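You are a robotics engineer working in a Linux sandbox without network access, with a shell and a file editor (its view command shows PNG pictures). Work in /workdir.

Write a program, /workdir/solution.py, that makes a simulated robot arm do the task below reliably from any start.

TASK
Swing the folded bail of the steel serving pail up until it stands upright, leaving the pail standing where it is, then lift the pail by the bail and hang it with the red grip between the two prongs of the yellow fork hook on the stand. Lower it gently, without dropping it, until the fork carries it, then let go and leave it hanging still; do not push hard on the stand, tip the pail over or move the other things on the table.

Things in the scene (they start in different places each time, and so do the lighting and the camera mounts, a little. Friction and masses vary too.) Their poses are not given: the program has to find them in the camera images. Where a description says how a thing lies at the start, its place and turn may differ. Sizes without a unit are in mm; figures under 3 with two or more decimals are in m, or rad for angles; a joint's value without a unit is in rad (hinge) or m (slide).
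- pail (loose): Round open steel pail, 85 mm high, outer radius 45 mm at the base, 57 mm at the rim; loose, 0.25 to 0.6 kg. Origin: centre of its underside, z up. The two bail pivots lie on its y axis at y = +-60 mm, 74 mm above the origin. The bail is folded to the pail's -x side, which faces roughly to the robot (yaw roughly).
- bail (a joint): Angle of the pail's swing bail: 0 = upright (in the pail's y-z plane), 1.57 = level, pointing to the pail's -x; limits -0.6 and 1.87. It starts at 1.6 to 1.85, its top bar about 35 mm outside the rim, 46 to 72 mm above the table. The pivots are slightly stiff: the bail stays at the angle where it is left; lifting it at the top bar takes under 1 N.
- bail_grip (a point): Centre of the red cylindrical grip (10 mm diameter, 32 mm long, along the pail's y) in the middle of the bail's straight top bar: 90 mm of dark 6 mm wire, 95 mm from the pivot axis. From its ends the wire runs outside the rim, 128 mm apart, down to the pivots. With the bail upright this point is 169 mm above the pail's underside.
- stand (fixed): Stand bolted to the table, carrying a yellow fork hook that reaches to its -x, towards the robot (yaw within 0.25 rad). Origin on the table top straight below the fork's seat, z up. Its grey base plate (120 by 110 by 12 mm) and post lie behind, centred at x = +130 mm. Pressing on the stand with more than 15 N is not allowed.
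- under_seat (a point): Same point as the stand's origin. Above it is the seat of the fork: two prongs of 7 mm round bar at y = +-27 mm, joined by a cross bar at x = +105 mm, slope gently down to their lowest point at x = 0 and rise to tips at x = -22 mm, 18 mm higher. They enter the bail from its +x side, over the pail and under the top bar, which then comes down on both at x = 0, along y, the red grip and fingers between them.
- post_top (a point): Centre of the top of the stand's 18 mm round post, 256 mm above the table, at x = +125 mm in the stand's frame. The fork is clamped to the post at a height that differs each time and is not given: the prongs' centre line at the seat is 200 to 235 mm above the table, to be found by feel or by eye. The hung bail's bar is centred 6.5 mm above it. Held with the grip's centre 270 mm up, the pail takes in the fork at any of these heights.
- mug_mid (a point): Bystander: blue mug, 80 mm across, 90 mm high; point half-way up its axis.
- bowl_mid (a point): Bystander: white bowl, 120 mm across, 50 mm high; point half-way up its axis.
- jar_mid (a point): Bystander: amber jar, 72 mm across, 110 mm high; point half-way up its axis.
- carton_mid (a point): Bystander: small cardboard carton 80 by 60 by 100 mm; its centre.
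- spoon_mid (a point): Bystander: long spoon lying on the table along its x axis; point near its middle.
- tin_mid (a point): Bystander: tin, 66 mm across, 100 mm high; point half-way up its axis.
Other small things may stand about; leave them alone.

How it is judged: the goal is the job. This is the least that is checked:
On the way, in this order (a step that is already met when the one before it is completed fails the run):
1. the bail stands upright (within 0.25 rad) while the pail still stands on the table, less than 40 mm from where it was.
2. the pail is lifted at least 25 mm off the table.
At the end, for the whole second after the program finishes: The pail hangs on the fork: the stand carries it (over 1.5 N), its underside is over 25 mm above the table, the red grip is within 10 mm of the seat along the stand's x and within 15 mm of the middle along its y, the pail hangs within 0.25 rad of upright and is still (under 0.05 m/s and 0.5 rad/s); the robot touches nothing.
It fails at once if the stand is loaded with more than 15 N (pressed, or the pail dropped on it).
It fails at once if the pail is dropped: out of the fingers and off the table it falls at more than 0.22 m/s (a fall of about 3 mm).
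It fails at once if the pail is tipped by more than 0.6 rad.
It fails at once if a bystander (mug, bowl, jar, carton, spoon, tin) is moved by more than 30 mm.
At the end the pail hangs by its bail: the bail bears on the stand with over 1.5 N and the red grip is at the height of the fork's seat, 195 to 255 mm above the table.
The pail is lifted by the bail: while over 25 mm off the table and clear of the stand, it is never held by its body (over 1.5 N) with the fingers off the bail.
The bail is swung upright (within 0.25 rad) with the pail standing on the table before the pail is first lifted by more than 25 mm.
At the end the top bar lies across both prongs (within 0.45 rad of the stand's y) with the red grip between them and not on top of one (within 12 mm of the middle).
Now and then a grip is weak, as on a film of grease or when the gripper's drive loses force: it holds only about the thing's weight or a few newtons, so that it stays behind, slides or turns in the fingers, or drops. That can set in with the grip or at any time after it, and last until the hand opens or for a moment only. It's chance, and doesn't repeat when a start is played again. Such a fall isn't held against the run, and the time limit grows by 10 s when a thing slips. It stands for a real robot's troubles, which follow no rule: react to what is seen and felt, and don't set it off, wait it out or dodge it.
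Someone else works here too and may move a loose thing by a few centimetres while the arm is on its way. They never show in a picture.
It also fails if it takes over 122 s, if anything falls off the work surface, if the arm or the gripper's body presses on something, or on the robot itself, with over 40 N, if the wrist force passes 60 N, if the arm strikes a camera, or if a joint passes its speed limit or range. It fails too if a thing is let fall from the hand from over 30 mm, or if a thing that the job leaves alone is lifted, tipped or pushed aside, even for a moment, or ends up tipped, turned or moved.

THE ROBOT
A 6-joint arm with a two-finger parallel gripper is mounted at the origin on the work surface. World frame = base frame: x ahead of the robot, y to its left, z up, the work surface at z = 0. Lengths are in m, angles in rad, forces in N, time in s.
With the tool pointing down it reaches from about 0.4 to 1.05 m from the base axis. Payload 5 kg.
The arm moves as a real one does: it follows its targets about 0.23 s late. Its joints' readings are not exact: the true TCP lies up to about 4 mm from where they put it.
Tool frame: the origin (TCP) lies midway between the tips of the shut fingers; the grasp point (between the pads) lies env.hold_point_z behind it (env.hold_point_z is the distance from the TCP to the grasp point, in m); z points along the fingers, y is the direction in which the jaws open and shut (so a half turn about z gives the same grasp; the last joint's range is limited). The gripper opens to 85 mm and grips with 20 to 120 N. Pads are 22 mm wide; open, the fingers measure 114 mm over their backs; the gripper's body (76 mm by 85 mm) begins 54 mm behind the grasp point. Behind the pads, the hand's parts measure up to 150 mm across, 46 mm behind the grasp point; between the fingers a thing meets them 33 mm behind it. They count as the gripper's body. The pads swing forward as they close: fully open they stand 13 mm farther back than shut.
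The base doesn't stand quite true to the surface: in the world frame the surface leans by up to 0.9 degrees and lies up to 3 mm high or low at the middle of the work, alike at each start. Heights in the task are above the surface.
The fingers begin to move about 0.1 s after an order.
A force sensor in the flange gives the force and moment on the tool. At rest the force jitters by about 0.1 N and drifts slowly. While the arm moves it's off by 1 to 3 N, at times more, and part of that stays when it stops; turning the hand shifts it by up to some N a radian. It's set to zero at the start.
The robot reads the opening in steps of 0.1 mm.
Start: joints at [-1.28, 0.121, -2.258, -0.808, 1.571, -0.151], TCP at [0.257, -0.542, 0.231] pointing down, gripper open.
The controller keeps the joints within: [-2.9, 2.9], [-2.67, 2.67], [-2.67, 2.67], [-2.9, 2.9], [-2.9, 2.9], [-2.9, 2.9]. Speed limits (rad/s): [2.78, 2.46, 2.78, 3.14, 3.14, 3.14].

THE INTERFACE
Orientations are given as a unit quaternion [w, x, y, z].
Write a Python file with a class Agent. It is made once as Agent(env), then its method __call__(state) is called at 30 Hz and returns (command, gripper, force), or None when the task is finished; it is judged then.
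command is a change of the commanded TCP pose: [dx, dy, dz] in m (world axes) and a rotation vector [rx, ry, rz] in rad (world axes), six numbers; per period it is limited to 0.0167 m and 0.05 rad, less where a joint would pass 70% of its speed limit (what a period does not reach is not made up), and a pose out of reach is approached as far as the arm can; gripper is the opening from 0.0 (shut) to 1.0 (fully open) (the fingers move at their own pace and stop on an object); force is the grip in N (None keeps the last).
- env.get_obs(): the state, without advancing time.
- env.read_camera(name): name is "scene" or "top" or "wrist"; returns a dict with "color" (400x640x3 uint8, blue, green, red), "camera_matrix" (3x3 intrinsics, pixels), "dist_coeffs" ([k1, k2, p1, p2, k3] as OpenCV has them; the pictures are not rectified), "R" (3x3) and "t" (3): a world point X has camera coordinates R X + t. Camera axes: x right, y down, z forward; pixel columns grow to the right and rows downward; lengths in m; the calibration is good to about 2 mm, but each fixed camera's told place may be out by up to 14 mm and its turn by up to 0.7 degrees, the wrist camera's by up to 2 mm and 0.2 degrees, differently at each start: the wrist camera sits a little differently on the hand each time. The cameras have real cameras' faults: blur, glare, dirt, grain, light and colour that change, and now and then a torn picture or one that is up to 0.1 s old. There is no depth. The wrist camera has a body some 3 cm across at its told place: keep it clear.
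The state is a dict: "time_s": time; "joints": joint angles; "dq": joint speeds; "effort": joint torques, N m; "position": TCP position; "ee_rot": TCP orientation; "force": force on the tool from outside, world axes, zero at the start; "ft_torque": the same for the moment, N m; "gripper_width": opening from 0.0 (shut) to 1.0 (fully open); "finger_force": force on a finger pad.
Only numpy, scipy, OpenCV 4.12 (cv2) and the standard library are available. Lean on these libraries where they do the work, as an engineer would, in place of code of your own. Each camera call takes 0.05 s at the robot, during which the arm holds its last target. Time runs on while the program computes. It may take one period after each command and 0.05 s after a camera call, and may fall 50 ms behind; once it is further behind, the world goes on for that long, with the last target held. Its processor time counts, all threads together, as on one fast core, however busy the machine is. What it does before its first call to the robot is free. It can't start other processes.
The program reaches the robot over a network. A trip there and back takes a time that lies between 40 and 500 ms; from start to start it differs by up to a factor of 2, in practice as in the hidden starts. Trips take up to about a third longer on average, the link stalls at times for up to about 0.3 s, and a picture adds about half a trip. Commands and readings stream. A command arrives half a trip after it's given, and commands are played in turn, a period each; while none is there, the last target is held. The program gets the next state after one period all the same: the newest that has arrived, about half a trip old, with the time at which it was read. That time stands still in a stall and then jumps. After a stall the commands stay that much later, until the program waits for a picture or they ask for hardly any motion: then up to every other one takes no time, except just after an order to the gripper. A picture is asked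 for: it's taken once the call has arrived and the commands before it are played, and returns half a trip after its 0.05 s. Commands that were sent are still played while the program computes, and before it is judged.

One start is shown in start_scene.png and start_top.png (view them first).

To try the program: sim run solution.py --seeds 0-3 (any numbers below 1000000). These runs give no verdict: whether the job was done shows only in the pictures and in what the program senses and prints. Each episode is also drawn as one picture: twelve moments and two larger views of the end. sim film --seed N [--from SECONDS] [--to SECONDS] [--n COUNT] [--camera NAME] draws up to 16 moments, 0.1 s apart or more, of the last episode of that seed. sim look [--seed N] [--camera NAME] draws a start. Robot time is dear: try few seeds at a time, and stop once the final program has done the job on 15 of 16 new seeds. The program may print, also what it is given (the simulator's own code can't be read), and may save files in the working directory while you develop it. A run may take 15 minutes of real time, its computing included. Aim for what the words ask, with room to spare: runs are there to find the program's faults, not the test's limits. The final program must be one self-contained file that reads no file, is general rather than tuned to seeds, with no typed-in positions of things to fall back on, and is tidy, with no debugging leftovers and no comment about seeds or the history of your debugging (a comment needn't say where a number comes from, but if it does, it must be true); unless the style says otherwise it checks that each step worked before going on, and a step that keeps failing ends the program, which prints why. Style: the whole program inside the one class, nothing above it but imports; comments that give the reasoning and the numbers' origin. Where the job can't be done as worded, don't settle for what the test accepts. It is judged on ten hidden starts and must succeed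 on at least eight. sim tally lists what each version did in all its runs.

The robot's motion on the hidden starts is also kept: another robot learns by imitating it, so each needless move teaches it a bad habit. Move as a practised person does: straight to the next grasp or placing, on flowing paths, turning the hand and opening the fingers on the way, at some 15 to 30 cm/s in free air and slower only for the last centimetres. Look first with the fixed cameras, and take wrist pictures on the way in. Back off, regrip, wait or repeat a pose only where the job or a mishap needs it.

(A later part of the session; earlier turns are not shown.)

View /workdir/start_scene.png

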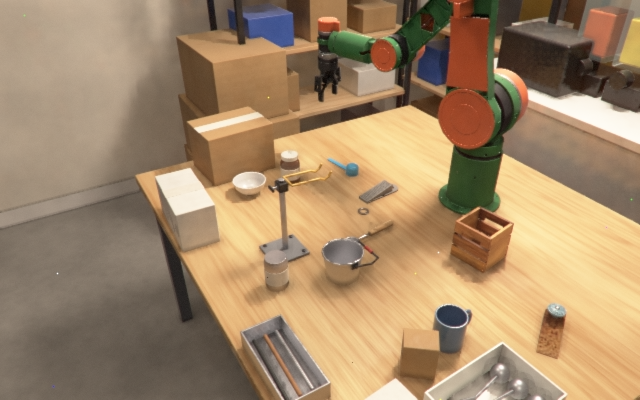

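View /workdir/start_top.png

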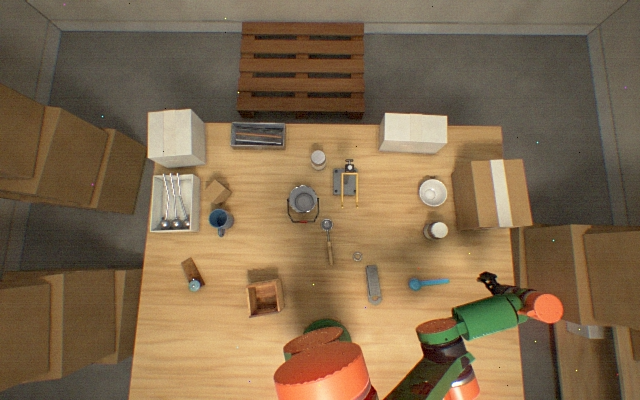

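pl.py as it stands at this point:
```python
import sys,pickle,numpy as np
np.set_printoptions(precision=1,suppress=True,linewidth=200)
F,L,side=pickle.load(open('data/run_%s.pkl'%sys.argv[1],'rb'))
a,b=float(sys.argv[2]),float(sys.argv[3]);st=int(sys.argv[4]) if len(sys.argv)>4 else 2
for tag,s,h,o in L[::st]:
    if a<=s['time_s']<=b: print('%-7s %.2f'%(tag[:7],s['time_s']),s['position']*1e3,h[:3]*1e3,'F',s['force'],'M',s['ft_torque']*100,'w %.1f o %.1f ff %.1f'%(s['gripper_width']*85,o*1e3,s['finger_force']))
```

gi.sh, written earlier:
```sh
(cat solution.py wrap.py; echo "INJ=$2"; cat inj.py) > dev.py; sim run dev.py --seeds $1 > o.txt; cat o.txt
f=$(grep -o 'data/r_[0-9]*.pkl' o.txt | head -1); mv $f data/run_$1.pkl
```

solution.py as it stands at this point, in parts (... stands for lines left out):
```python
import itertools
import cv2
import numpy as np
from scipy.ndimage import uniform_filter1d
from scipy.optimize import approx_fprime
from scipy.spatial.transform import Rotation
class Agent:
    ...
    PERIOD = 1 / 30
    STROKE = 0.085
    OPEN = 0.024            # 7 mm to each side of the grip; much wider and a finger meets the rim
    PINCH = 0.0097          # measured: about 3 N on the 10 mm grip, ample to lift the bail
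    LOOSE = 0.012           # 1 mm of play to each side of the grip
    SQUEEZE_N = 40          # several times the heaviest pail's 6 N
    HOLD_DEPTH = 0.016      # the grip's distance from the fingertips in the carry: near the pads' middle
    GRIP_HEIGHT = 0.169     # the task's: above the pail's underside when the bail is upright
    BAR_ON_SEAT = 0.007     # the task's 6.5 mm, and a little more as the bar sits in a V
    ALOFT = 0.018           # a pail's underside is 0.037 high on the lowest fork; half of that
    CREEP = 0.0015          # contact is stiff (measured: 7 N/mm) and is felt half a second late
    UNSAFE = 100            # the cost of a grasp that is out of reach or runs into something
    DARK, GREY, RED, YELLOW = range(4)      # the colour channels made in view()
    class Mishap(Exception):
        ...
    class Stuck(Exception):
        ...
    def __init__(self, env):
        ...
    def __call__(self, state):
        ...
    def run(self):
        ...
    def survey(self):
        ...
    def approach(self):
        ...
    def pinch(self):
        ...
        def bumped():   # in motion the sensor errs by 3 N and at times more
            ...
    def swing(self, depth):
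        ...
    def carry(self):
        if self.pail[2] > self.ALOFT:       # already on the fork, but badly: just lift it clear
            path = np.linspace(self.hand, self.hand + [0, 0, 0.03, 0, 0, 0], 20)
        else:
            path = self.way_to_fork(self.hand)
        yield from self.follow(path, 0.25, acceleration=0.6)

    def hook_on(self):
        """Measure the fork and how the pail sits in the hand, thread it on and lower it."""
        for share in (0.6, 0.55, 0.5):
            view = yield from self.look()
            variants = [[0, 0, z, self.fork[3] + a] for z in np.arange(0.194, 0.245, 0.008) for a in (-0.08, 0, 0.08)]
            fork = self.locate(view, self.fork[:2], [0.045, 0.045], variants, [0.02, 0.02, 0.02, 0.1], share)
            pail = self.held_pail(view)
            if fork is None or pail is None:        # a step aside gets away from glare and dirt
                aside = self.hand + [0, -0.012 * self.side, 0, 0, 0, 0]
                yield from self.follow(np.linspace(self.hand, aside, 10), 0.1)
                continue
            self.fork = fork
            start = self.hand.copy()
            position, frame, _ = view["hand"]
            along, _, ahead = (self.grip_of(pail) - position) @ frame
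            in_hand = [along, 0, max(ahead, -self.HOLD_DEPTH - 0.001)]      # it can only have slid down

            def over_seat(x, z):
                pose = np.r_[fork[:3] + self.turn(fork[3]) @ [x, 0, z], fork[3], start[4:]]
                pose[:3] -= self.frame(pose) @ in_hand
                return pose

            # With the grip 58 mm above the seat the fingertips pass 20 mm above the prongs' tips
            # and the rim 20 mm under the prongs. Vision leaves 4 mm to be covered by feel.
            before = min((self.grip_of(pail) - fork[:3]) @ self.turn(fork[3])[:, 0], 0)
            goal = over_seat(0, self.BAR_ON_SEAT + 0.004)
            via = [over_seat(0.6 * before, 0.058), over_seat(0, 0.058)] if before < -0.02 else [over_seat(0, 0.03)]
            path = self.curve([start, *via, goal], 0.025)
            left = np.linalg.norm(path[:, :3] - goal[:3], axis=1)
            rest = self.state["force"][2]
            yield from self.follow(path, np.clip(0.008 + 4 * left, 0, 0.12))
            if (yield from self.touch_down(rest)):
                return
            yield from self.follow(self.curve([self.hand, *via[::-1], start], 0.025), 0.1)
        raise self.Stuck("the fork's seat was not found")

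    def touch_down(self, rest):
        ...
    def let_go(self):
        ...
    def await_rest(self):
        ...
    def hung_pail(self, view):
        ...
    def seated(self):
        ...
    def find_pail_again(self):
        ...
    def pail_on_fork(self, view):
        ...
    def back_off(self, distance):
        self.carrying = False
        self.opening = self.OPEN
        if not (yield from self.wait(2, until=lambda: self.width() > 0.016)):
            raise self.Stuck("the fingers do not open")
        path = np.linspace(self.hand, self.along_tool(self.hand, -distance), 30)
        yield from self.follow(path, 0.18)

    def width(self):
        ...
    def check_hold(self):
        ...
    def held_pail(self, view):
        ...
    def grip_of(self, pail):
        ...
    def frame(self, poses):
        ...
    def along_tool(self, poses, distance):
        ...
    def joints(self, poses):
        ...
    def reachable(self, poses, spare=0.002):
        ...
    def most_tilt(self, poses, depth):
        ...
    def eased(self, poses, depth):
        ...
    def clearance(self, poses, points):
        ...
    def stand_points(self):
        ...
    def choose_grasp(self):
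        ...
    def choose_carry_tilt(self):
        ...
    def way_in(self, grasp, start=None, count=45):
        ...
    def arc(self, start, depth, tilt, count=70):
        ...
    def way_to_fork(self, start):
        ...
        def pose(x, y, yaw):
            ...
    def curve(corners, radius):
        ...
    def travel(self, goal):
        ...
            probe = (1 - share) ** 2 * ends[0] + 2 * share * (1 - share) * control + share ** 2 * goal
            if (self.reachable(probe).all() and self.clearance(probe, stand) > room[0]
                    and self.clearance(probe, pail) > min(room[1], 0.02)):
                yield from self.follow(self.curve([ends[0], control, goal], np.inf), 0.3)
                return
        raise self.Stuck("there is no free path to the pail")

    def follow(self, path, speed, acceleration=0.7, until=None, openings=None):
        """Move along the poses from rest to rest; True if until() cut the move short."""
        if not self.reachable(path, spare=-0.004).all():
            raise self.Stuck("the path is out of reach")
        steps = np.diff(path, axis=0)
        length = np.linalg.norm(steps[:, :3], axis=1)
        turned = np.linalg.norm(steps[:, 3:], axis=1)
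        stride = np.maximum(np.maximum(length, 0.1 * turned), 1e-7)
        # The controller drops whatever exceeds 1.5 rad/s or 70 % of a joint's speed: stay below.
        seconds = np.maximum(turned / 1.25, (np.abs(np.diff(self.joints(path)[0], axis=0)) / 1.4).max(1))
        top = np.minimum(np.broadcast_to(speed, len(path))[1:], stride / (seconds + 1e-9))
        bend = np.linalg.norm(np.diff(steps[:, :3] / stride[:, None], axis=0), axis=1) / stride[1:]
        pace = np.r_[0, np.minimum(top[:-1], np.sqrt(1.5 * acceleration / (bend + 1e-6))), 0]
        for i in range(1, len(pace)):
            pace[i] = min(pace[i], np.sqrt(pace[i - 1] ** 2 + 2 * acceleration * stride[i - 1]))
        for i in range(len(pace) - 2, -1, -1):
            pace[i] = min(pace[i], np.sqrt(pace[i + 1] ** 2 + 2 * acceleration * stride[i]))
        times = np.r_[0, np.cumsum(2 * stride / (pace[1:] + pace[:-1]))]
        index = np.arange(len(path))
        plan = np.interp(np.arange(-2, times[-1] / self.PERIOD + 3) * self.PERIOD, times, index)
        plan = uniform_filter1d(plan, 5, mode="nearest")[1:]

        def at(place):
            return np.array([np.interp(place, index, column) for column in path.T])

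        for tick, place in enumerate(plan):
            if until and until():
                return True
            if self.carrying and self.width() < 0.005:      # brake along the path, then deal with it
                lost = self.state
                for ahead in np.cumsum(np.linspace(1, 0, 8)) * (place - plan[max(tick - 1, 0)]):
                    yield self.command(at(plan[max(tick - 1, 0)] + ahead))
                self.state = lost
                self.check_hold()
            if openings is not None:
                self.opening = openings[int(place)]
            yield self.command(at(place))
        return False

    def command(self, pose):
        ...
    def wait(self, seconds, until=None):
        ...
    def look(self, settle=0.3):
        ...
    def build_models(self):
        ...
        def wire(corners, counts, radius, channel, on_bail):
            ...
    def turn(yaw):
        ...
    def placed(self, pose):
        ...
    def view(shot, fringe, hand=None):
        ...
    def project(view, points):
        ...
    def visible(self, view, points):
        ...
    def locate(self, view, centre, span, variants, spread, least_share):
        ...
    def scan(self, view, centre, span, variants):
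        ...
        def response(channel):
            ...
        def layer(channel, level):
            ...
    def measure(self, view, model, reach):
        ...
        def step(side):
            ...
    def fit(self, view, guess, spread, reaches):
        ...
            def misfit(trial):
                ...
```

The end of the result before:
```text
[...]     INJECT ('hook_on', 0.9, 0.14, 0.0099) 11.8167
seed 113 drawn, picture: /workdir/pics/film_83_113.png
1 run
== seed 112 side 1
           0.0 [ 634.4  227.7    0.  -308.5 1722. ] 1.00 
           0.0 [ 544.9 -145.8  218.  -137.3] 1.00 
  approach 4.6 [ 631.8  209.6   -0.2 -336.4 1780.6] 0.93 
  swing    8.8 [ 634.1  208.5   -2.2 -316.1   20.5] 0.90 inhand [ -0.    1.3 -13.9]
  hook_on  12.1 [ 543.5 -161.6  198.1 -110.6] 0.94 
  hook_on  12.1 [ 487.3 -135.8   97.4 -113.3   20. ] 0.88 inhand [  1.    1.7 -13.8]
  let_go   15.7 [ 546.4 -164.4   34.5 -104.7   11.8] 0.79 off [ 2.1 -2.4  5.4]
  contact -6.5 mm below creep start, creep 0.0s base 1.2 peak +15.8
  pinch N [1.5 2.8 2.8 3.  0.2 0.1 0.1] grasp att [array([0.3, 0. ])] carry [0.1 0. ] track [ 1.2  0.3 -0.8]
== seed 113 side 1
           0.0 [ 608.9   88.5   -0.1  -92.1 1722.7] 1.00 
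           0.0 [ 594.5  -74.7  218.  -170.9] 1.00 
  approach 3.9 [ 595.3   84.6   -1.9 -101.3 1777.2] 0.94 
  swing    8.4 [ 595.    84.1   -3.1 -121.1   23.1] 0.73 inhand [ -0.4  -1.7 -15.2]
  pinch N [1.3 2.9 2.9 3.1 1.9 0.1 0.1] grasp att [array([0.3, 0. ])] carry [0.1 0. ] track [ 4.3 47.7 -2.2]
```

```bash
cd /workdir && python3 pl.py 112 13.2 15 1 | cut -c1-170; bash gi.sh 113 "('carry',1.0,0.14,0.0099)"; python3 an.py 113
```

```text
hook_on 13.22 [ 535.5 -162.9  238. ] [ 545.4 -162.8  203.2] F [-0.3 -1.  -3.5] M [-0.  14.9 -4.2] w 8.3 o 0.0 ff 38.9
hook_on 13.24 [ 537.6 -163.3  236.5] [ 545.4 -162.8  202. ] F [-0.5 -1.4 -3.3] M [-0.3 13.3 -6.5] w 8.3 o 0.0 ff 38.9
hook_on 13.28 [ 540.4 -163.7  233.2] [ 545.4 -162.8  200.9] F [-0.4 -1.4 -3. ] M [-2.2 10.2 -2.2] w 8.3 o 0.0 ff 38.9
hook_on 13.32 [ 541.9 -163.9  230. ] [ 545.4 -162.8  200. ] F [-0.3 -0.9 -3.5] M [-1.9  9.7 -1.5] w 8.3 o 0.0 ff 38.9
hook_on 13.35 [ 543.  -163.9  226.4] [ 545.4 -162.8  199.2] F [ 0.2 -2.5 -4.5] M [ 1.2 12.9 -3.2] w 8.3 o 0.0 ff 38.9
hook_on 13.38 [ 543.6 -163.9  222.6] [ 545.4 -162.8  198.5] F [ 0.4 -1.7 -4.1] M [ 0.2 19.7 -1.7] w 8.3 o 0.0 ff 38.9
hook_on 13.42 [ 544.1 -163.9  219. ] [ 545.4 -162.8  197.9] F [-1.2 -0.9 -4.7] M [ 3.3 26.8 -3.4] w 8.3 o 0.0 ff 38.9
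hook_on 13.45 [ 544.6 -163.9  215.8] [ 545.4 -162.8  197.5] F [-0.5 -0.3 -5.2] M [ 3.5 26.3 -2. ] w 8.3 o 0.0 ff 38.9
hook_on 13.48 [ 545.1 -164.   213.1] [ 545.4 -162.8  197.1] F [-0.6 -0.2 -5.5] M [ 3.1 21.3 -3.3] w 8.3 o 0.0 ff 38.9
hook_on 13.52 [ 545.4 -164.   210.7] [ 545.4 -162.8  196.8] F [ 0.3 -0.9 -5.8] M [ 2.4 22.9 -3. ] w 8.3 o 0.0 ff 38.9
hook_on 13.54 [ 545.6 -164.   209.2] [ 545.4 -162.8  196.5] F [ 0.4 -1.  -5.5] M [-0.9 23.3 -3.7] w 8.3 o 0.0 ff 38.9
hook_on 13.57 [ 545.7 -163.9  207.4] [ 545.4 -162.8  196.3] F [-0.9 -0.8 -1.7] M [ 1.3 16.2 -3.7] w 9.9 o 0.0 ff 0.8
hook_on 13.62 [ 545.8 -163.8  205.8] [ 545.4 -162.8  196. ] F [-1.4 -2.   0.2] M [-0.4 12.9 -4.8] w 10.3 o 0.0 ff 0.0
hook_on 13.65 [ 545.9 -163.7  204.8] [ 545.4 -162.8  195.8] F [-0.9 -1.8  0.4] M [-1.2  9.9 -4.4] w 10.4 o 0.0 ff 0.0
hook_on 13.68 [ 545.9 -163.6  204. ] [ 545.4 -162.8  195.7] F [-1.  -1.   0.6] M [-1.1 10.4 -4.1] w 10.4 o 0.0 ff 0.0
hook_on 13.72 [ 545.9 -163.5  203.3] [ 545.4 -162.8  195.6] F [-0.3 -1.4  0.8] M [-3.2 -0.9 -5.2] w 10.4 o 0.0 ff 0.3
hook_on 13.75 [ 546.  -163.4  202.7] [ 545.4 -162.8  195.5] F [-1.  -0.8  0.9] M [-2.8  3.5 -4.5] w 10.4 o 0.0 ff 0.2
touch_d 13.78 [ 546.  -163.4  202.3] [ 545.4 -162.8  195.8] F [-0.4 -1.2  1.2] M [-3.2 -1.3 -4.4] w 10.4 o 0.0 ff 0.3
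let_go  13.82 [ 546.1 -163.3  201.6] [ 545.4 -162.8  195.8] F [-0.5 -1.2  1.1] M [-1.6  6.1 -4. ] w 10.4 o 24.0 ff 0.1
let_go  13.85 [ 546.1 -163.3  201. ] [ 545.4 -162.8  195.8] F [ 0.1 -1.2  2.2] M [-5.3 -2.2 -4. ] w 10.4 o 24.0 ff 0.3
let_go  13.88 [ 546.1 -163.2  200.4] [ 545.4 -162.8  195.8] F [-0.7 -0.3  1.1] M [-3.1  0.3 -4.7] w 10.4 o 24.0 ff 0.3
let_go  13.92 [ 546.  -163.2  199.8] [ 545.4 -162.8  195.8] F [-0.3 -0.8  1.8] M [-4.1 -2.9 -4.9] w 10.4 o 24.0 ff 0.3
let_go  13.94 [ 546.  -163.2  199.4] [ 545.4 -162.8  195.8] F [-0.1 -1.1  1.4] M [-3.6  0.1 -5.3] w 10.4 o 24.0 ff 0.2
let_go  13.98 [ 546.  -163.1  198.6] [ 545.4 -162.8  195.8] F [ 0.5 -1.1  1.7] M [-3.4 -2.4 -3.1] w 10.4 o 24.0 ff 0.3
let_go  14.02 [ 545.9 -163.1  198.1] [ 545.4 -162.8  195.8] F [-0.5 -1.1  1.5] M [-2.6  6.2 -2.6] w 10.4 o 24.0 ff 0.1
let_go  14.05 [ 545.8 -163.1  197.6] [ 545.4 -162.8  195.8] F [ 0.2 -1.2  1.6] M [-3.4  0.8 -3.6] w 10.4 o 24.0 ff 0.2
let_go  14.07 [ 545.7 -163.1  197.3] [ 545.4 -162.8  195.8] F [-11.1   1.   12.3] M [ 37.  184.8   0.7] w 8.4 o 24.0 ff 36.6
let_go  14.12 [ 545.6 -163.1  197. ] [ 545.4 -162.8  195.8] F [-13.5   2.4  17. ] M [ 70.4 219.9   1.7] w 8.2 o 24.0 ff 39.2
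let_go  14.15 [ 545.6 -163.1  196.8] [ 545.4 -162.8  195.8] F [ 1.  -1.6  1.7] M [-3.9  6.2 -1.2] w 11.7 o 24.0 ff 0.0
let_go  14.18 [ 545.5 -163.   196.6] [ 545.4 -162.8  195.8] F [ 0.5 -1.4  1.3] M [-3.6  8.6 -2.2] w 15.3 o 24.0 ff 0.0
let_go  14.21 [ 545.5 -163.   196.5] [ 545.4 -162.8  196. ] F [ 0.6 -1.3  1.5] M [-3.9  8.1 -0.4] w 20.2 o 24.0 ff 0.0
let_go  14.25 [ 545.5 -163.   196.5] [ 545.3 -162.8  196.4] F [ 0.5 -1.2  1.3] M [-4.   7.1 -0.8] w 23.7 o 24.0 ff 0.0
let_go  14.28 [ 545.5 -163.   196.5] [ 545.2 -162.8  197.1] F [ 0.7 -1.   1.5] M [-3.3  7.7 -1.2] w 24.0 o 24.0 ff 0.0
let_go  14.32 [ 545.5 -163.1  196.6] [ 545.1 -162.7  198.4] F [ 0.6 -1.   1.7] M [-3.1  6.6  0.1] w 24.0 o 24.0 ff 0.0
let_go  14.35 [ 545.6 -163.1  196.6] [ 544.8 -162.7  200.3] F [ 0.5 -1.2  1.4] M [-3.5  6.8 -0.3] w 24.0 o 24.0 ff 0.0
let_go  14.38 [ 545.6 -163.1  196.6] [ 544.4 -162.7  202.9] F [ 0.4 -1.2  1.6] M [-3.5  7.4 -0.6] w 24.0 o 24.0 ff 0.0
let_go  14.42 [ 545.6 -163.1  196.6] [ 543.9 -162.6  206.2] F [ 0.2 -1.   1.5] M [-4.   7.4 -1. ] w 24.0 o 24.0 ff 0.0
let_go  14.44 [ 545.6 -163.1  196.5] [ 543.2 -162.5  210.4] F [ 0.3 -1.1  1.5] M [-3.3  7.5 -0.9] w 24.0 o 24.0 ff 0.0
let_go  14.47 [ 545.5 -163.1  196.5] [ 542.5 -162.5  215.3] F [ 0.2 -1.2  1.4] M [-2.7  7.5 -1.6] w 24.0 o 24.0 ff 0.0
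let_go  14.52 [ 545.5 -163.   196.4] [ 541.7 -162.4  220.7] F [ 0.1 -0.9  1.2] M [-2.9  7.8 -1.3] w 24.0 o 24.0 ff 0.0
let_go  14.55 [ 545.5 -163.   196.4] [ 540.9 -162.3  226.4] F [ 0.3 -0.5  1.4] M [-2.9  7.8 -0.7] w 24.0 o 24.0 ff 0.0
let_go  14.57 [ 545.5 -163.   196.4] [ 540.  -162.2  232.3] F [ 0.3 -0.8  1.5] M [-3.8  7.6 -1. ] w 24.0 o 24.0 ff 0.0
let_go  14.62 [ 545.5 -163.   196.3] [ 539.1 -162.1  238.2] F [ 0.  -1.   1.2] M [-2.5  7.6 -2. ] w 24.0 o 24.0 ff 0.0
let_go  14.64 [ 545.3 -162.9  196.2] [ 538.2 -162.   243.9] F [ 0.  -1.   1.1] M [-2.7  8.  -2.4] w 24.0 o 24.0 ff 0.0
let_go  14.68 [ 544.9 -162.7  196.2] [ 537.4 -161.9  249.4] F [ 0.  -1.   1.1] M [-3.6  7.5 -2.3] w 24.0 o 24.0 ff 0.0
let_go  14.72 [ 544.5 -162.5  196.5] [ 536.6 -161.8  254.3] F [-0.  -1.5  0.6] M [-2.3  8.4 -3.1] w 24.0 o 24.0 ff 0.0
let_go  14.75 [ 544.  -162.3  197.3] [ 536.  -161.7  258.7] F [-0.5 -1.9  1. ] M [-2.3  9.1 -3.9] w 24.0 o 24.0 ff 0.0
let_go  14.78 [ 543.6 -162.1  198.3] [ 535.5 -161.7  262.3] F [ 0.4 -1.2  0.1] M [-1.6  8.5 -1.2] w 24.0 o 24.0 ff 0.0
let_go  14.82 [ 542.9 -161.7  200.9] [ 535.  -161.6  265. ] F [ 0.4 -2.1 -0.6] M [-0.4  9.7 -1.8] w 24.0 o 24.0 ff 0.0
let_go  14.85 [ 542.2 -161.4  203.8] [ 534.7 -161.6  267.1] F [-0.8 -0.9 -1. ] M [ 0.4  9.3 -1.9] w 24.0 o 24.0 ff 0.0
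let_go  14.88 [ 541.5 -161.2  207.4] [ 534.5 -161.6  268.4] F [ 0.2 -0.6 -1.7] M [ 2.6 10.9 -1.8] w 24.0 o 24.0 ff 0.0
let_go  14.91 [ 540.9 -161.   210.5] [ 534.4 -161.6  269.2] F [-0.  -0.  -2.3] M [ 2.5 11.3 -2.9] w 24.0 o 24.0 ff 0.0
let_go  14.95 [ 539.9 -160.8  216.3] [ 534.3 -161.6  269.7] F [ 0.5 -0.9 -1.8] M [ 2.5 11.8 -2.4] w 24.0 o 24.0 ff 0.0
let_go  14.98 [ 539.2 -160.8  221.6] [ 534.3 -161.6  269.9] F [-0.9  0.2 -0.5] M [ 2.6 12.  -2.4] w 24.0 o 24.0 ff 0.0
seed 113: ran (17.28 s, 0.74 s of it while the program computed)
  peaks (forces smoothed over 0.04 s; joint_speed as a share of its limit): {'wrist_N': 6.34, 'joint_speed': 0.43}
  printed:
    grasp 0.0 [0.3   0.    0.017] data/r_974629.pkl
    INJECT ('carry', 1.0, 0.14, 0.0099) 9.4583
    At 10.0 s: the grip slipped out of the fingers.
    Giving up: the pail is not to be seen standing or hanging.
    data/r_974629.pkl appro 0.0 pinch 3.9 swing 6.0 carry 8.4 find_ 10.0
seed 113 drawn, picture: /workdir/pics/film_84_113.png
1 run
== seed 113 side 1
           0.0 [ 608.9   88.5   -0.1  -92.1 1722.7] 1.00 
           0.0 [ 594.5  -74.7  218.  -170.9] 1.00 
  approach 3.9 [ 595.3   84.6   -1.9 -101.3 1777.2] 0.94 
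  swing    8.4 [ 595.    84.1   -3.1 -121.1   23.1] 0.73 inhand [ -0.4  -1.7 -15.2]
  find_pai 11.8 [ 475.1   58.7  -12.9  149.5 -475.4] 0.31 
  find_pai 11.8 [ 463.2   45.    -4.    57.9 -616.1] 0.25 
  find_pai 11.8 [ 594.7   70.     0.1 -786.8   64.8] 0.60 
  find_pai 11.8 [573.5 158.3   0.1 269.7 166.8] 0.50 
  find_pai 13.8 [ 476.9   45.8   -1.2 -100.1 -340. ] 0.36 
  find_pai 13.8 [548.4  92.9   7.7 138.9 -28.3] 0.32 
  find_pai 13.8 [ 746.1  -14.7   -1.2 -476.2   49. ] 0.54 
  find_pai 13.8 [ 696.2 -103.     0.2 -433.6  -58.6] 0.50 
  find_pai 15.3 [ 478.8   42.5    3.2 -111.5 -329.5] 0.39 
  find_pai 15.3 [ 542.    92.1   -3.7  174.6 -112.9] 0.41 
  find_pai 15.3 [ 627.2   81.7   -0.5 -700.   130.1] 0.61 
  find_pai 15.3 [723.2  84.    0.5 620.3 129.5] 0.34 
  pinch N [1.3 2.9 2.9 3.1 1.9 0.1 0.1] grasp att [array([0.3, 0. ])] carry [0. 0.] track [ 0.  -0.1  0.2]
```

View /workdir/pics/film_84_113.png

```bash
cd /workdir && python3 pl.py 113 9.5 10.3 1 | cut -c1-170; sim film --seed 113 --from 9.5 --to 11 --n 16
```

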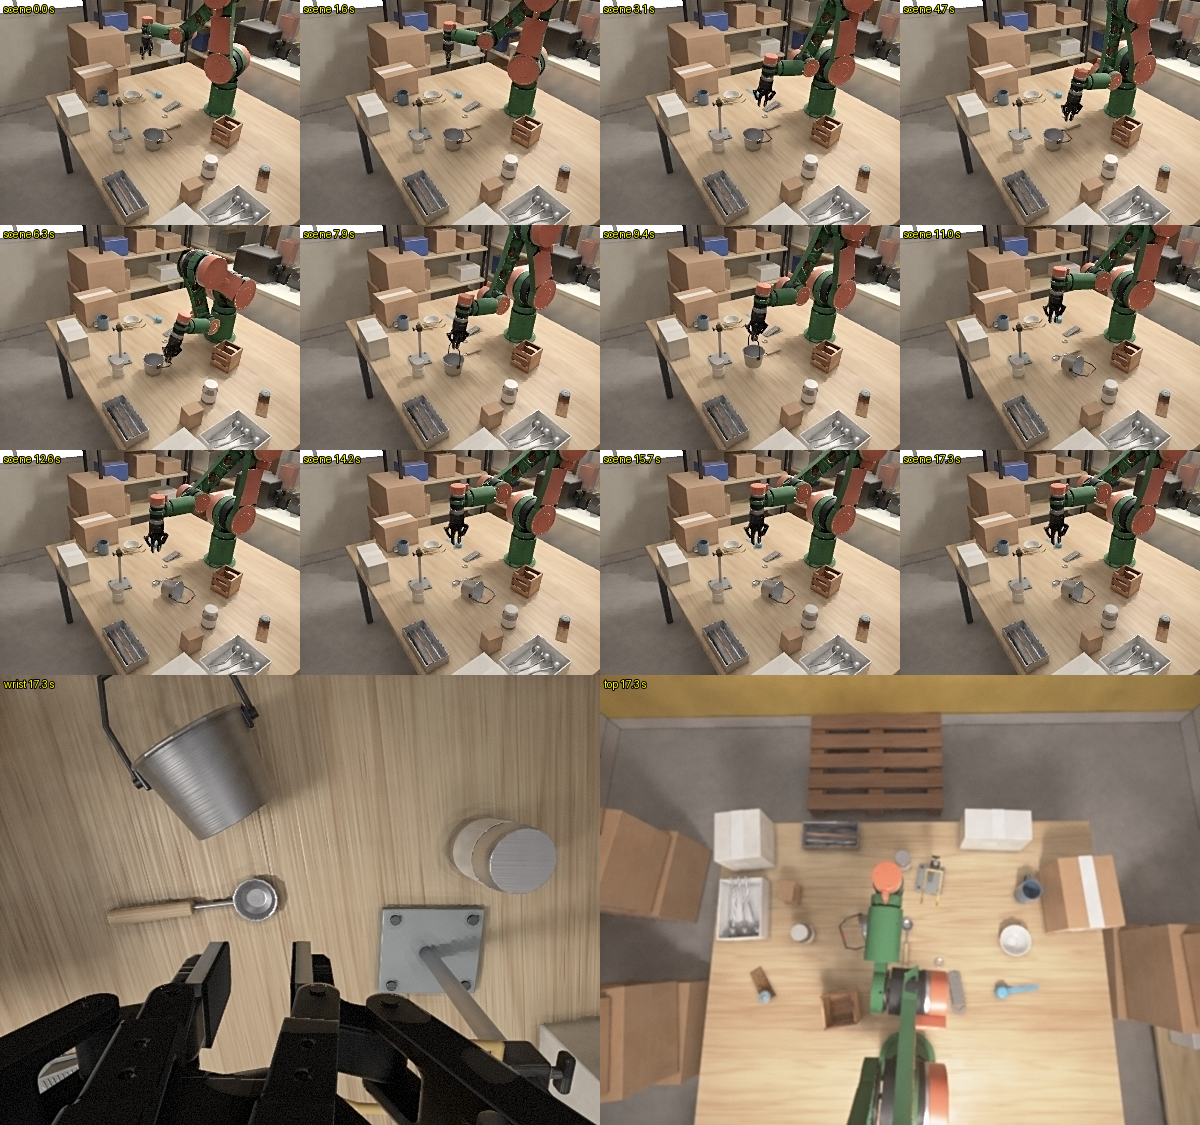

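```text
carry   9.53 [597.9  84.2 236.1] [565.9  76.9 272.8] F [-3.8 -1.9 -5. ] M [  7.6  18.4 -17.3] w 8.4 o 0.0 ff 38.9
carry   9.56 [597.5  84.1 243.5] [561.9  74.  271.6] F [-4.5 -2.5 -6. ] M [  7.5  21.2 -15.9] w 8.4 o 0.0 ff 38.9
carry   9.58 [597.1  84.  248.7] [558.2  70.  270. ] F [-3.4 -2.2 -6.5] M [  7.4  14.6 -19.8] w 8.4 o 0.0 ff 38.9
carry   9.62 [596.3  83.8 255. ] [554.9  65.2 268. ] F [-3.  -1.3 -5.9] M [  7.1  19.3 -19.6] w 8.4 o 0.0 ff 38.9
carry   9.66 [594.8  83.6 261.8] [552.1  59.5 265.5] F [-3.5 -1.4 -5.3] M [  6.4  16.  -17.2] w 8.4 o 0.0 ff 38.9
carry   9.68 [593.8  83.5 265.4] [549.7  53.2 262.7] F [-3.7 -2.5 -5.6] M [  7.4  30.4 -17.6] w 8.4 o 0.0 ff 38.8
carry   9.72 [592.3  83.2 270.7] [547.8  46.4 259.7] F [-2.7 -3.  -3.9] M [  6.2  15.8 -16.9] w 8.4 o 0.0 ff 38.9
carry   9.75 [591.2  83.  273.3] [546.3  39.5 256.5] F [-2.1 -3.3 -4.3] M [  7.6  15.8 -22. ] w 8.4 o 0.0 ff 38.9
carry   9.78 [589.6  82.6 276. ] [545.2  32.4 254. ] F [-2.6 -3.2 -4.8] M [  8.6  14.1 -20.3] w 8.4 o 0.0 ff 38.9
carry   9.82 [587.4  82.2 277.7] [544.4  25.3 252.5] F [-2.8 -2.1 -4.2] M [  7.6  15.9 -17. ] w 9.6 o 0.0 ff 5.4
carry   9.86 [584.1  81.3 278.6] [543.6  18.  252. ] F [-2.8 -1.7  0.3] M [  5.1   5.1 -14.5] w 9.9 o 0.0 ff 0.7
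carry   9.88 [581.7  80.7 278.5] [542.9  10.4 252. ] F [-1.9 -1.4 -0.1] M [  6.5  10.6 -16.2] w 9.9 o 0.0 ff 0.5
carry   9.93 [577.1  79.1 277.3] [542.1   2.5 252. ] F [-2.1 -0.4  0.9] M [  6.3   3.8 -15. ] w 9.9 o 0.0 ff 0.0
carry   9.96 [573.   77.3 275.6] [541.3  -5.5 252. ] F [-3.3 -1.3  0.5] M [  7.1   4.7 -20.6] w 6.4 o 0.0 ff 0.0
carry   9.99 [568.8  75.  273.5] [540.5 -13.4 252. ] F [-2.9 -0.3  0.5] M [  7.2   1.3 -17.5] w 1.6 o 0.0 ff 0.0
carry   10.02 [565.7  72.7 271.8] [539.8 -20.3 252. ] F [-2.9 -0.8  0.1] M [  8.6   7.3 -17.2] w 0.3 o 0.0 ff 0.0
carry   10.05 [561.9  69.  269.8] [539.2 -25.9 252. ] F [-3.7 -0.9  0.4] M [  8.4   9.9 -18. ] w 0.0 o 0.0 ff 0.0
carry   10.08 [558.6  64.6 267.7] [538.8 -30.5 252. ] F [-3.9  0.3  0.2] M [  7.2   7.7 -11.7] w 0.0 o 0.0 ff 0.0
carry   10.12 [555.1  58.1 265.1] [538.4 -33.9 252. ] F [-4.5 -1.3  0.2] M [  7.4   9.8 -19.2] w 0.0 o 0.0 ff 0.0
carry   10.16 [552.8  52.4 262.9] [538.2 -36.2 252. ] F [-4.5 -1.2 -0.2] M [  5.1   7.  -15.6] w 0.0 o 0.0 ff 0.0
carry   10.18 [551.2  48.  261.1] [538.1 -37.3 252. ] F [-4.1 -1.   0.6] M [  4.6   5.6 -13.9] w 0.0 o 0.0 ff 0.0
carry   10.22 [549.3  41.7 258.7] [538.1 -37.3 252. ] F [-5.1 -1.3  0.2] M [  5.7   9.2 -15.2] w 0.0 o 0.0 ff 0.0
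find_pa 10.26 [547.2  33.5 256.1] [538.2 -37.1 252. ] F [-5.2 -1.2  0.8] M [  3.9   2.  -16.7] w 0.0 o 24.0 ff 0.0
find_pa 10.28 [546.1  28.4 254.7] [538.3 -36.8 252. ] F [-4.7  0.1 -0.2] M [  4.9   7.6 -15.2] w 0.0 o 24.0 ff 0.0
picture: /workdir/pics/part_3_113.png
```

```bash
cd /workdir && python3 - <<'E'
import pickle,numpy as np
for sd in [6,16,28,34,*range(100,108),110,111]:
    F,L,side=pickle.load(open('data/run_%d.pkl'%sd,'rb'))
    S=[l[1] for l in L if l[0]=='hook_on'][9:]
    f=np.array([s['force'][2] for s in S]);print(sd,'dF %.1f %.1f'%(f.min()-f[0],f.max()-f[0]),'ff min %.1f'%min(s['finger_force'] for s in S))
exec(open('ed.py').read())
cut('''            rest = self.state["force"][2]
            yield from self.follow(path, np.clip(0.008''','''        raise self.Stuck("the fork's seat''','''            rest, squeeze = self.state["force"][2], self.state["finger_force"]

            def upset():    # a grip that has slid since the picture makes the bar land too early
                return self.state["force"][2] > rest + 8 or self.state["finger_force"] < squeeze / 2

            if not (yield from self.follow(path, np.clip(0.008 + 4 * left, 0, 0.12), until=upset)):
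                if (yield from self.touch_down(rest)):
                    return
            # At this height the bar and even shut fingertips are clear of anything in the seat.
            yield from self.shift([0, 0, max(over_seat(0, 0.03)[2] - self.hand[2], 0)])
''')
rep('''                aside = self.hand + [0, -0.012 * self.side, 0, 0, 0, 0]
                yield from self.follow(np.linspace(self.hand, aside, 10), 0.1)
''','''                yield from self.shift([0, -0.005 * self.side, 0])
''')
rep('''            path = np.linspace(self.hand, self.hand + [0, 0, 0.03, 0, 0, 0], 20)
        else:
            path = self.way_to_fork(self.hand)
        yield from self.follow(path, 0.25, acceleration=0.6)
''','''            yield from self.shift([0, 0, 0.03])
        else:
            yield from self.follow(self.way_to_fork(self.hand), 0.25, acceleration=0.6)
''')
rep('''        path = np.linspace(self.hand, self.along_tool(self.hand, -distance), 30)
        yield from self.follow(path, 0.18)
''','''        yield from self.shift(-distance * self.frame(self.hand)[:, 2])
''')
rep('''    def follow(self, path''','''    def shift(self, offset):
        yield from self.follow(np.linspace(self.hand, self.hand + [*offset, 0, 0, 0], 30), 0.18)

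    def follow(self, path''')
rep("for share in (0.6, 0.55, 0.5):","for share in (0.6, 0.55, 0.5, 0.5):")
rep('''                lost = self.state
''','''                lost, self.opening = self.state, self.OPEN
''')
save()
E
bash gi.sh 113 "('hook_on',0.7,0.07,0.0097)"; python3 an.py 113; bash gi.sh 114 "('hook_on',0.95,0.25,0.0104)"; python3 an.py 113 114
```

```text
6 dF -1.0 1.6 ff min 38.9
16 dF -0.8 1.1 ff min 38.8
28 dF -1.5 1.7 ff min 38.9
34 dF -1.7 1.1 ff min 38.9
100 dF -2.0 1.2 ff min 38.9
101 dF -0.8 1.6 ff min 38.8
102 dF -0.6 1.7 ff min 38.8
103 dF -1.3 1.3 ff min 38.9
104 dF -0.3 3.1 ff min 38.9
105 dF -0.1 3.2 ff min 38.9
106 dF -1.0 1.4 ff min 38.9
107 dF -0.5 2.2 ff min 38.8
110 dF -1.2 2.6 ff min 38.9
111 dF -1.7 1.1 ff min 38.9
seed 113: ran (21.16 s, 0.16 s of it while the program computed)
  peaks (forces smoothed over 0.04 s; joint_speed as a share of its limit): {'wrist_N': 6.43, 'joint_speed': 0.44}
  printed:
    grasp 0.0 [0.3   0.    0.017] data/r_974629.pkl
    INJECT ('hook_on', 0.7, 0.07, 0.0097) 11.6333
    Done: the pail hangs on the fork.
    data/r_974629.pkl appro 0.0 pinch 3.9 swing 6.0 carry 8.5 hook_ 10.5 touch 13.7 let_g 17.8
seed 113 drawn, picture: /workdir/pics/film_85_113.png
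1 run
== seed 113 side 1
           0.0 [ 608.9   88.5   -0.1  -92.1 1722.7] 1.00 
           0.0 [ 594.5  -74.7  218.  -170.9] 1.00 
  approach 3.9 [ 595.3   84.6   -1.9 -100.9 1779.7] 0.92 
  swing    8.5 [ 595.    84.1   -2.7 -116.4   20.5] 0.85 inhand [ -0.4  -1.4 -15.4]
  hook_on  11.2 [ 580.3  -78.9  214.6 -162.3] 0.91 
  hook_on  11.2 [ 534.2  -62.5   97.6 -184.2   17. ] 0.81 inhand [  0.9  -0.6 -14.9]
  hook_on  12.9 [ 580.7  -78.9  214.2 -163.5] 0.97 
  hook_on  12.9 [ 582.2  -80.3   78.1 -178.3   23.8] 0.81 inhand [ -0.1  -0.7 -14.5]
  let_go   19.7 [ 581.7  -78.6   50.1 -163.2    3.8] 0.75 off [0.6 0.5 4.9]
  contact 4.8 mm below creep start, creep 4.0s base -5.0 peak +6.5
  pinch N [1.6 2.9 2.9 3.1 1.1 0.1 0.1] grasp att [array([0.3, 0. ])] carry [0.1 0. ] track [ 1.3  0.5 -1.8]
seed 114: ran (18.58 s, 0.16 s of it while the program computed)
  peaks (forces smoothed over 0.04 s; joint_speed as a share of its limit): {'wrist_N': 19.53, 'joint_speed': 0.42}
  printed:
    grasp 0.0 [0.3   0.    0.017] data/r_172432.pkl
    INJECT ('hook_on', 0.95, 0.25, 0.0104) 11.525
    At 12.2 s: the grip slipped out of the fingers.
    Done: the pail hangs on the fork.
    data/r_172432.pkl appro 0.0 pinch 3.0 swing 5.0 carry 7.5 hook_ 10.2 find_ 12.2
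seed 114 drawn, picture: /workdir/pics/film_86_114.png
1 run
== seed 113 side 1
           0.0 [ 608.9   88.5   -0.1  -92.1 1722.7] 1.00 
           0.0 [ 594.5  -74.7  218.  -170.9] 1.00 
  approach 3.9 [ 595.3   84.6   -1.9 -100.9 1779.7] 0.92 
  swing    8.5 [ 595.    84.1   -2.7 -116.4   20.5] 0.85 inhand [ -0.4  -1.4 -15.4]
  hook_on  11.2 [ 580.3  -78.9  214.6 -162.3] 0.91 
  hook_on  11.2 [ 534.2  -62.5   97.6 -184.2   17. ] 0.81 inhand [  0.9  -0.6 -14.9]
  hook_on  12.9 [ 580.7  -78.9  214.2 -163.5] 0.97 
  hook_on  12.9 [ 582.2  -80.3   78.1 -178.3   23.8] 0.81 inhand [ -0.1  -0.7 -14.5]
  let_go   19.7 [ 581.7  -78.6   50.1 -163.2    3.8] 0.75 off [0.6 0.5 4.9]
  contact 4.8 mm below creep start, creep 4.0s base -5.0 peak +6.5
  pinch N [1.6 2.9 2.9 3.1 1.1 0.1 0.1] grasp att [array([0.3, 0. ])] carry [0.1 0. ] track [ 1.3  0.5 -1.8]
== seed 114 side -1
           0.0 [ 511.7 -187.5    0.    82.  1719. ] 0.96 
           0.0 [502.6 176.4 218.   -2.3] 0.98 
  approach 3.0 [ 522.  -172.    -3.4   87.  1673.9] 0.90 
  swing    7.5 [ 520.9 -173.    -4.6   97.6    2.8] 0.80 inhand [  0.8   0.9 -14.5]
  hook_on  10.9 [513.1 191.5 202.2   6.6] 0.94 
  hook_on  10.9 [442.5 173.6  98.8   3.4   5.6] 0.82 inhand [  2.1   0.2 -15. ]
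  find_pai 14.0 [514.1 191.8 200.2   3.7] 0.97 
  find_pai 14.0 [515.7 193.   40.5   9.3  47.7] 0.84 
  find_pai 14.6 [512.  193.   39.9  11.9   8. ] 0.80 
  find_pai 15.1 [508.4 193.   40.2   7.5 -32.5] 0.77 
  find_pai 15.6 [512.9 193.1  40.   17.   20.6] 0.88 
  find_pai 16.1 [511.7 193.   40.1  10.2   3.5] 0.79 
  find_pai 16.6 [510.7 193.   40.1   7.7  -7.4] 0.74 
  find_pai 17.2 [511.4 193.   40.   10.1   0.6] 0.79 
  pinch N [3.2 3.7 3.  4.  0.2 0.2 0.2] grasp att [array([0.2, 0. ])] carry [0. 0.] track [ 0.  -0.1  0.2]
```

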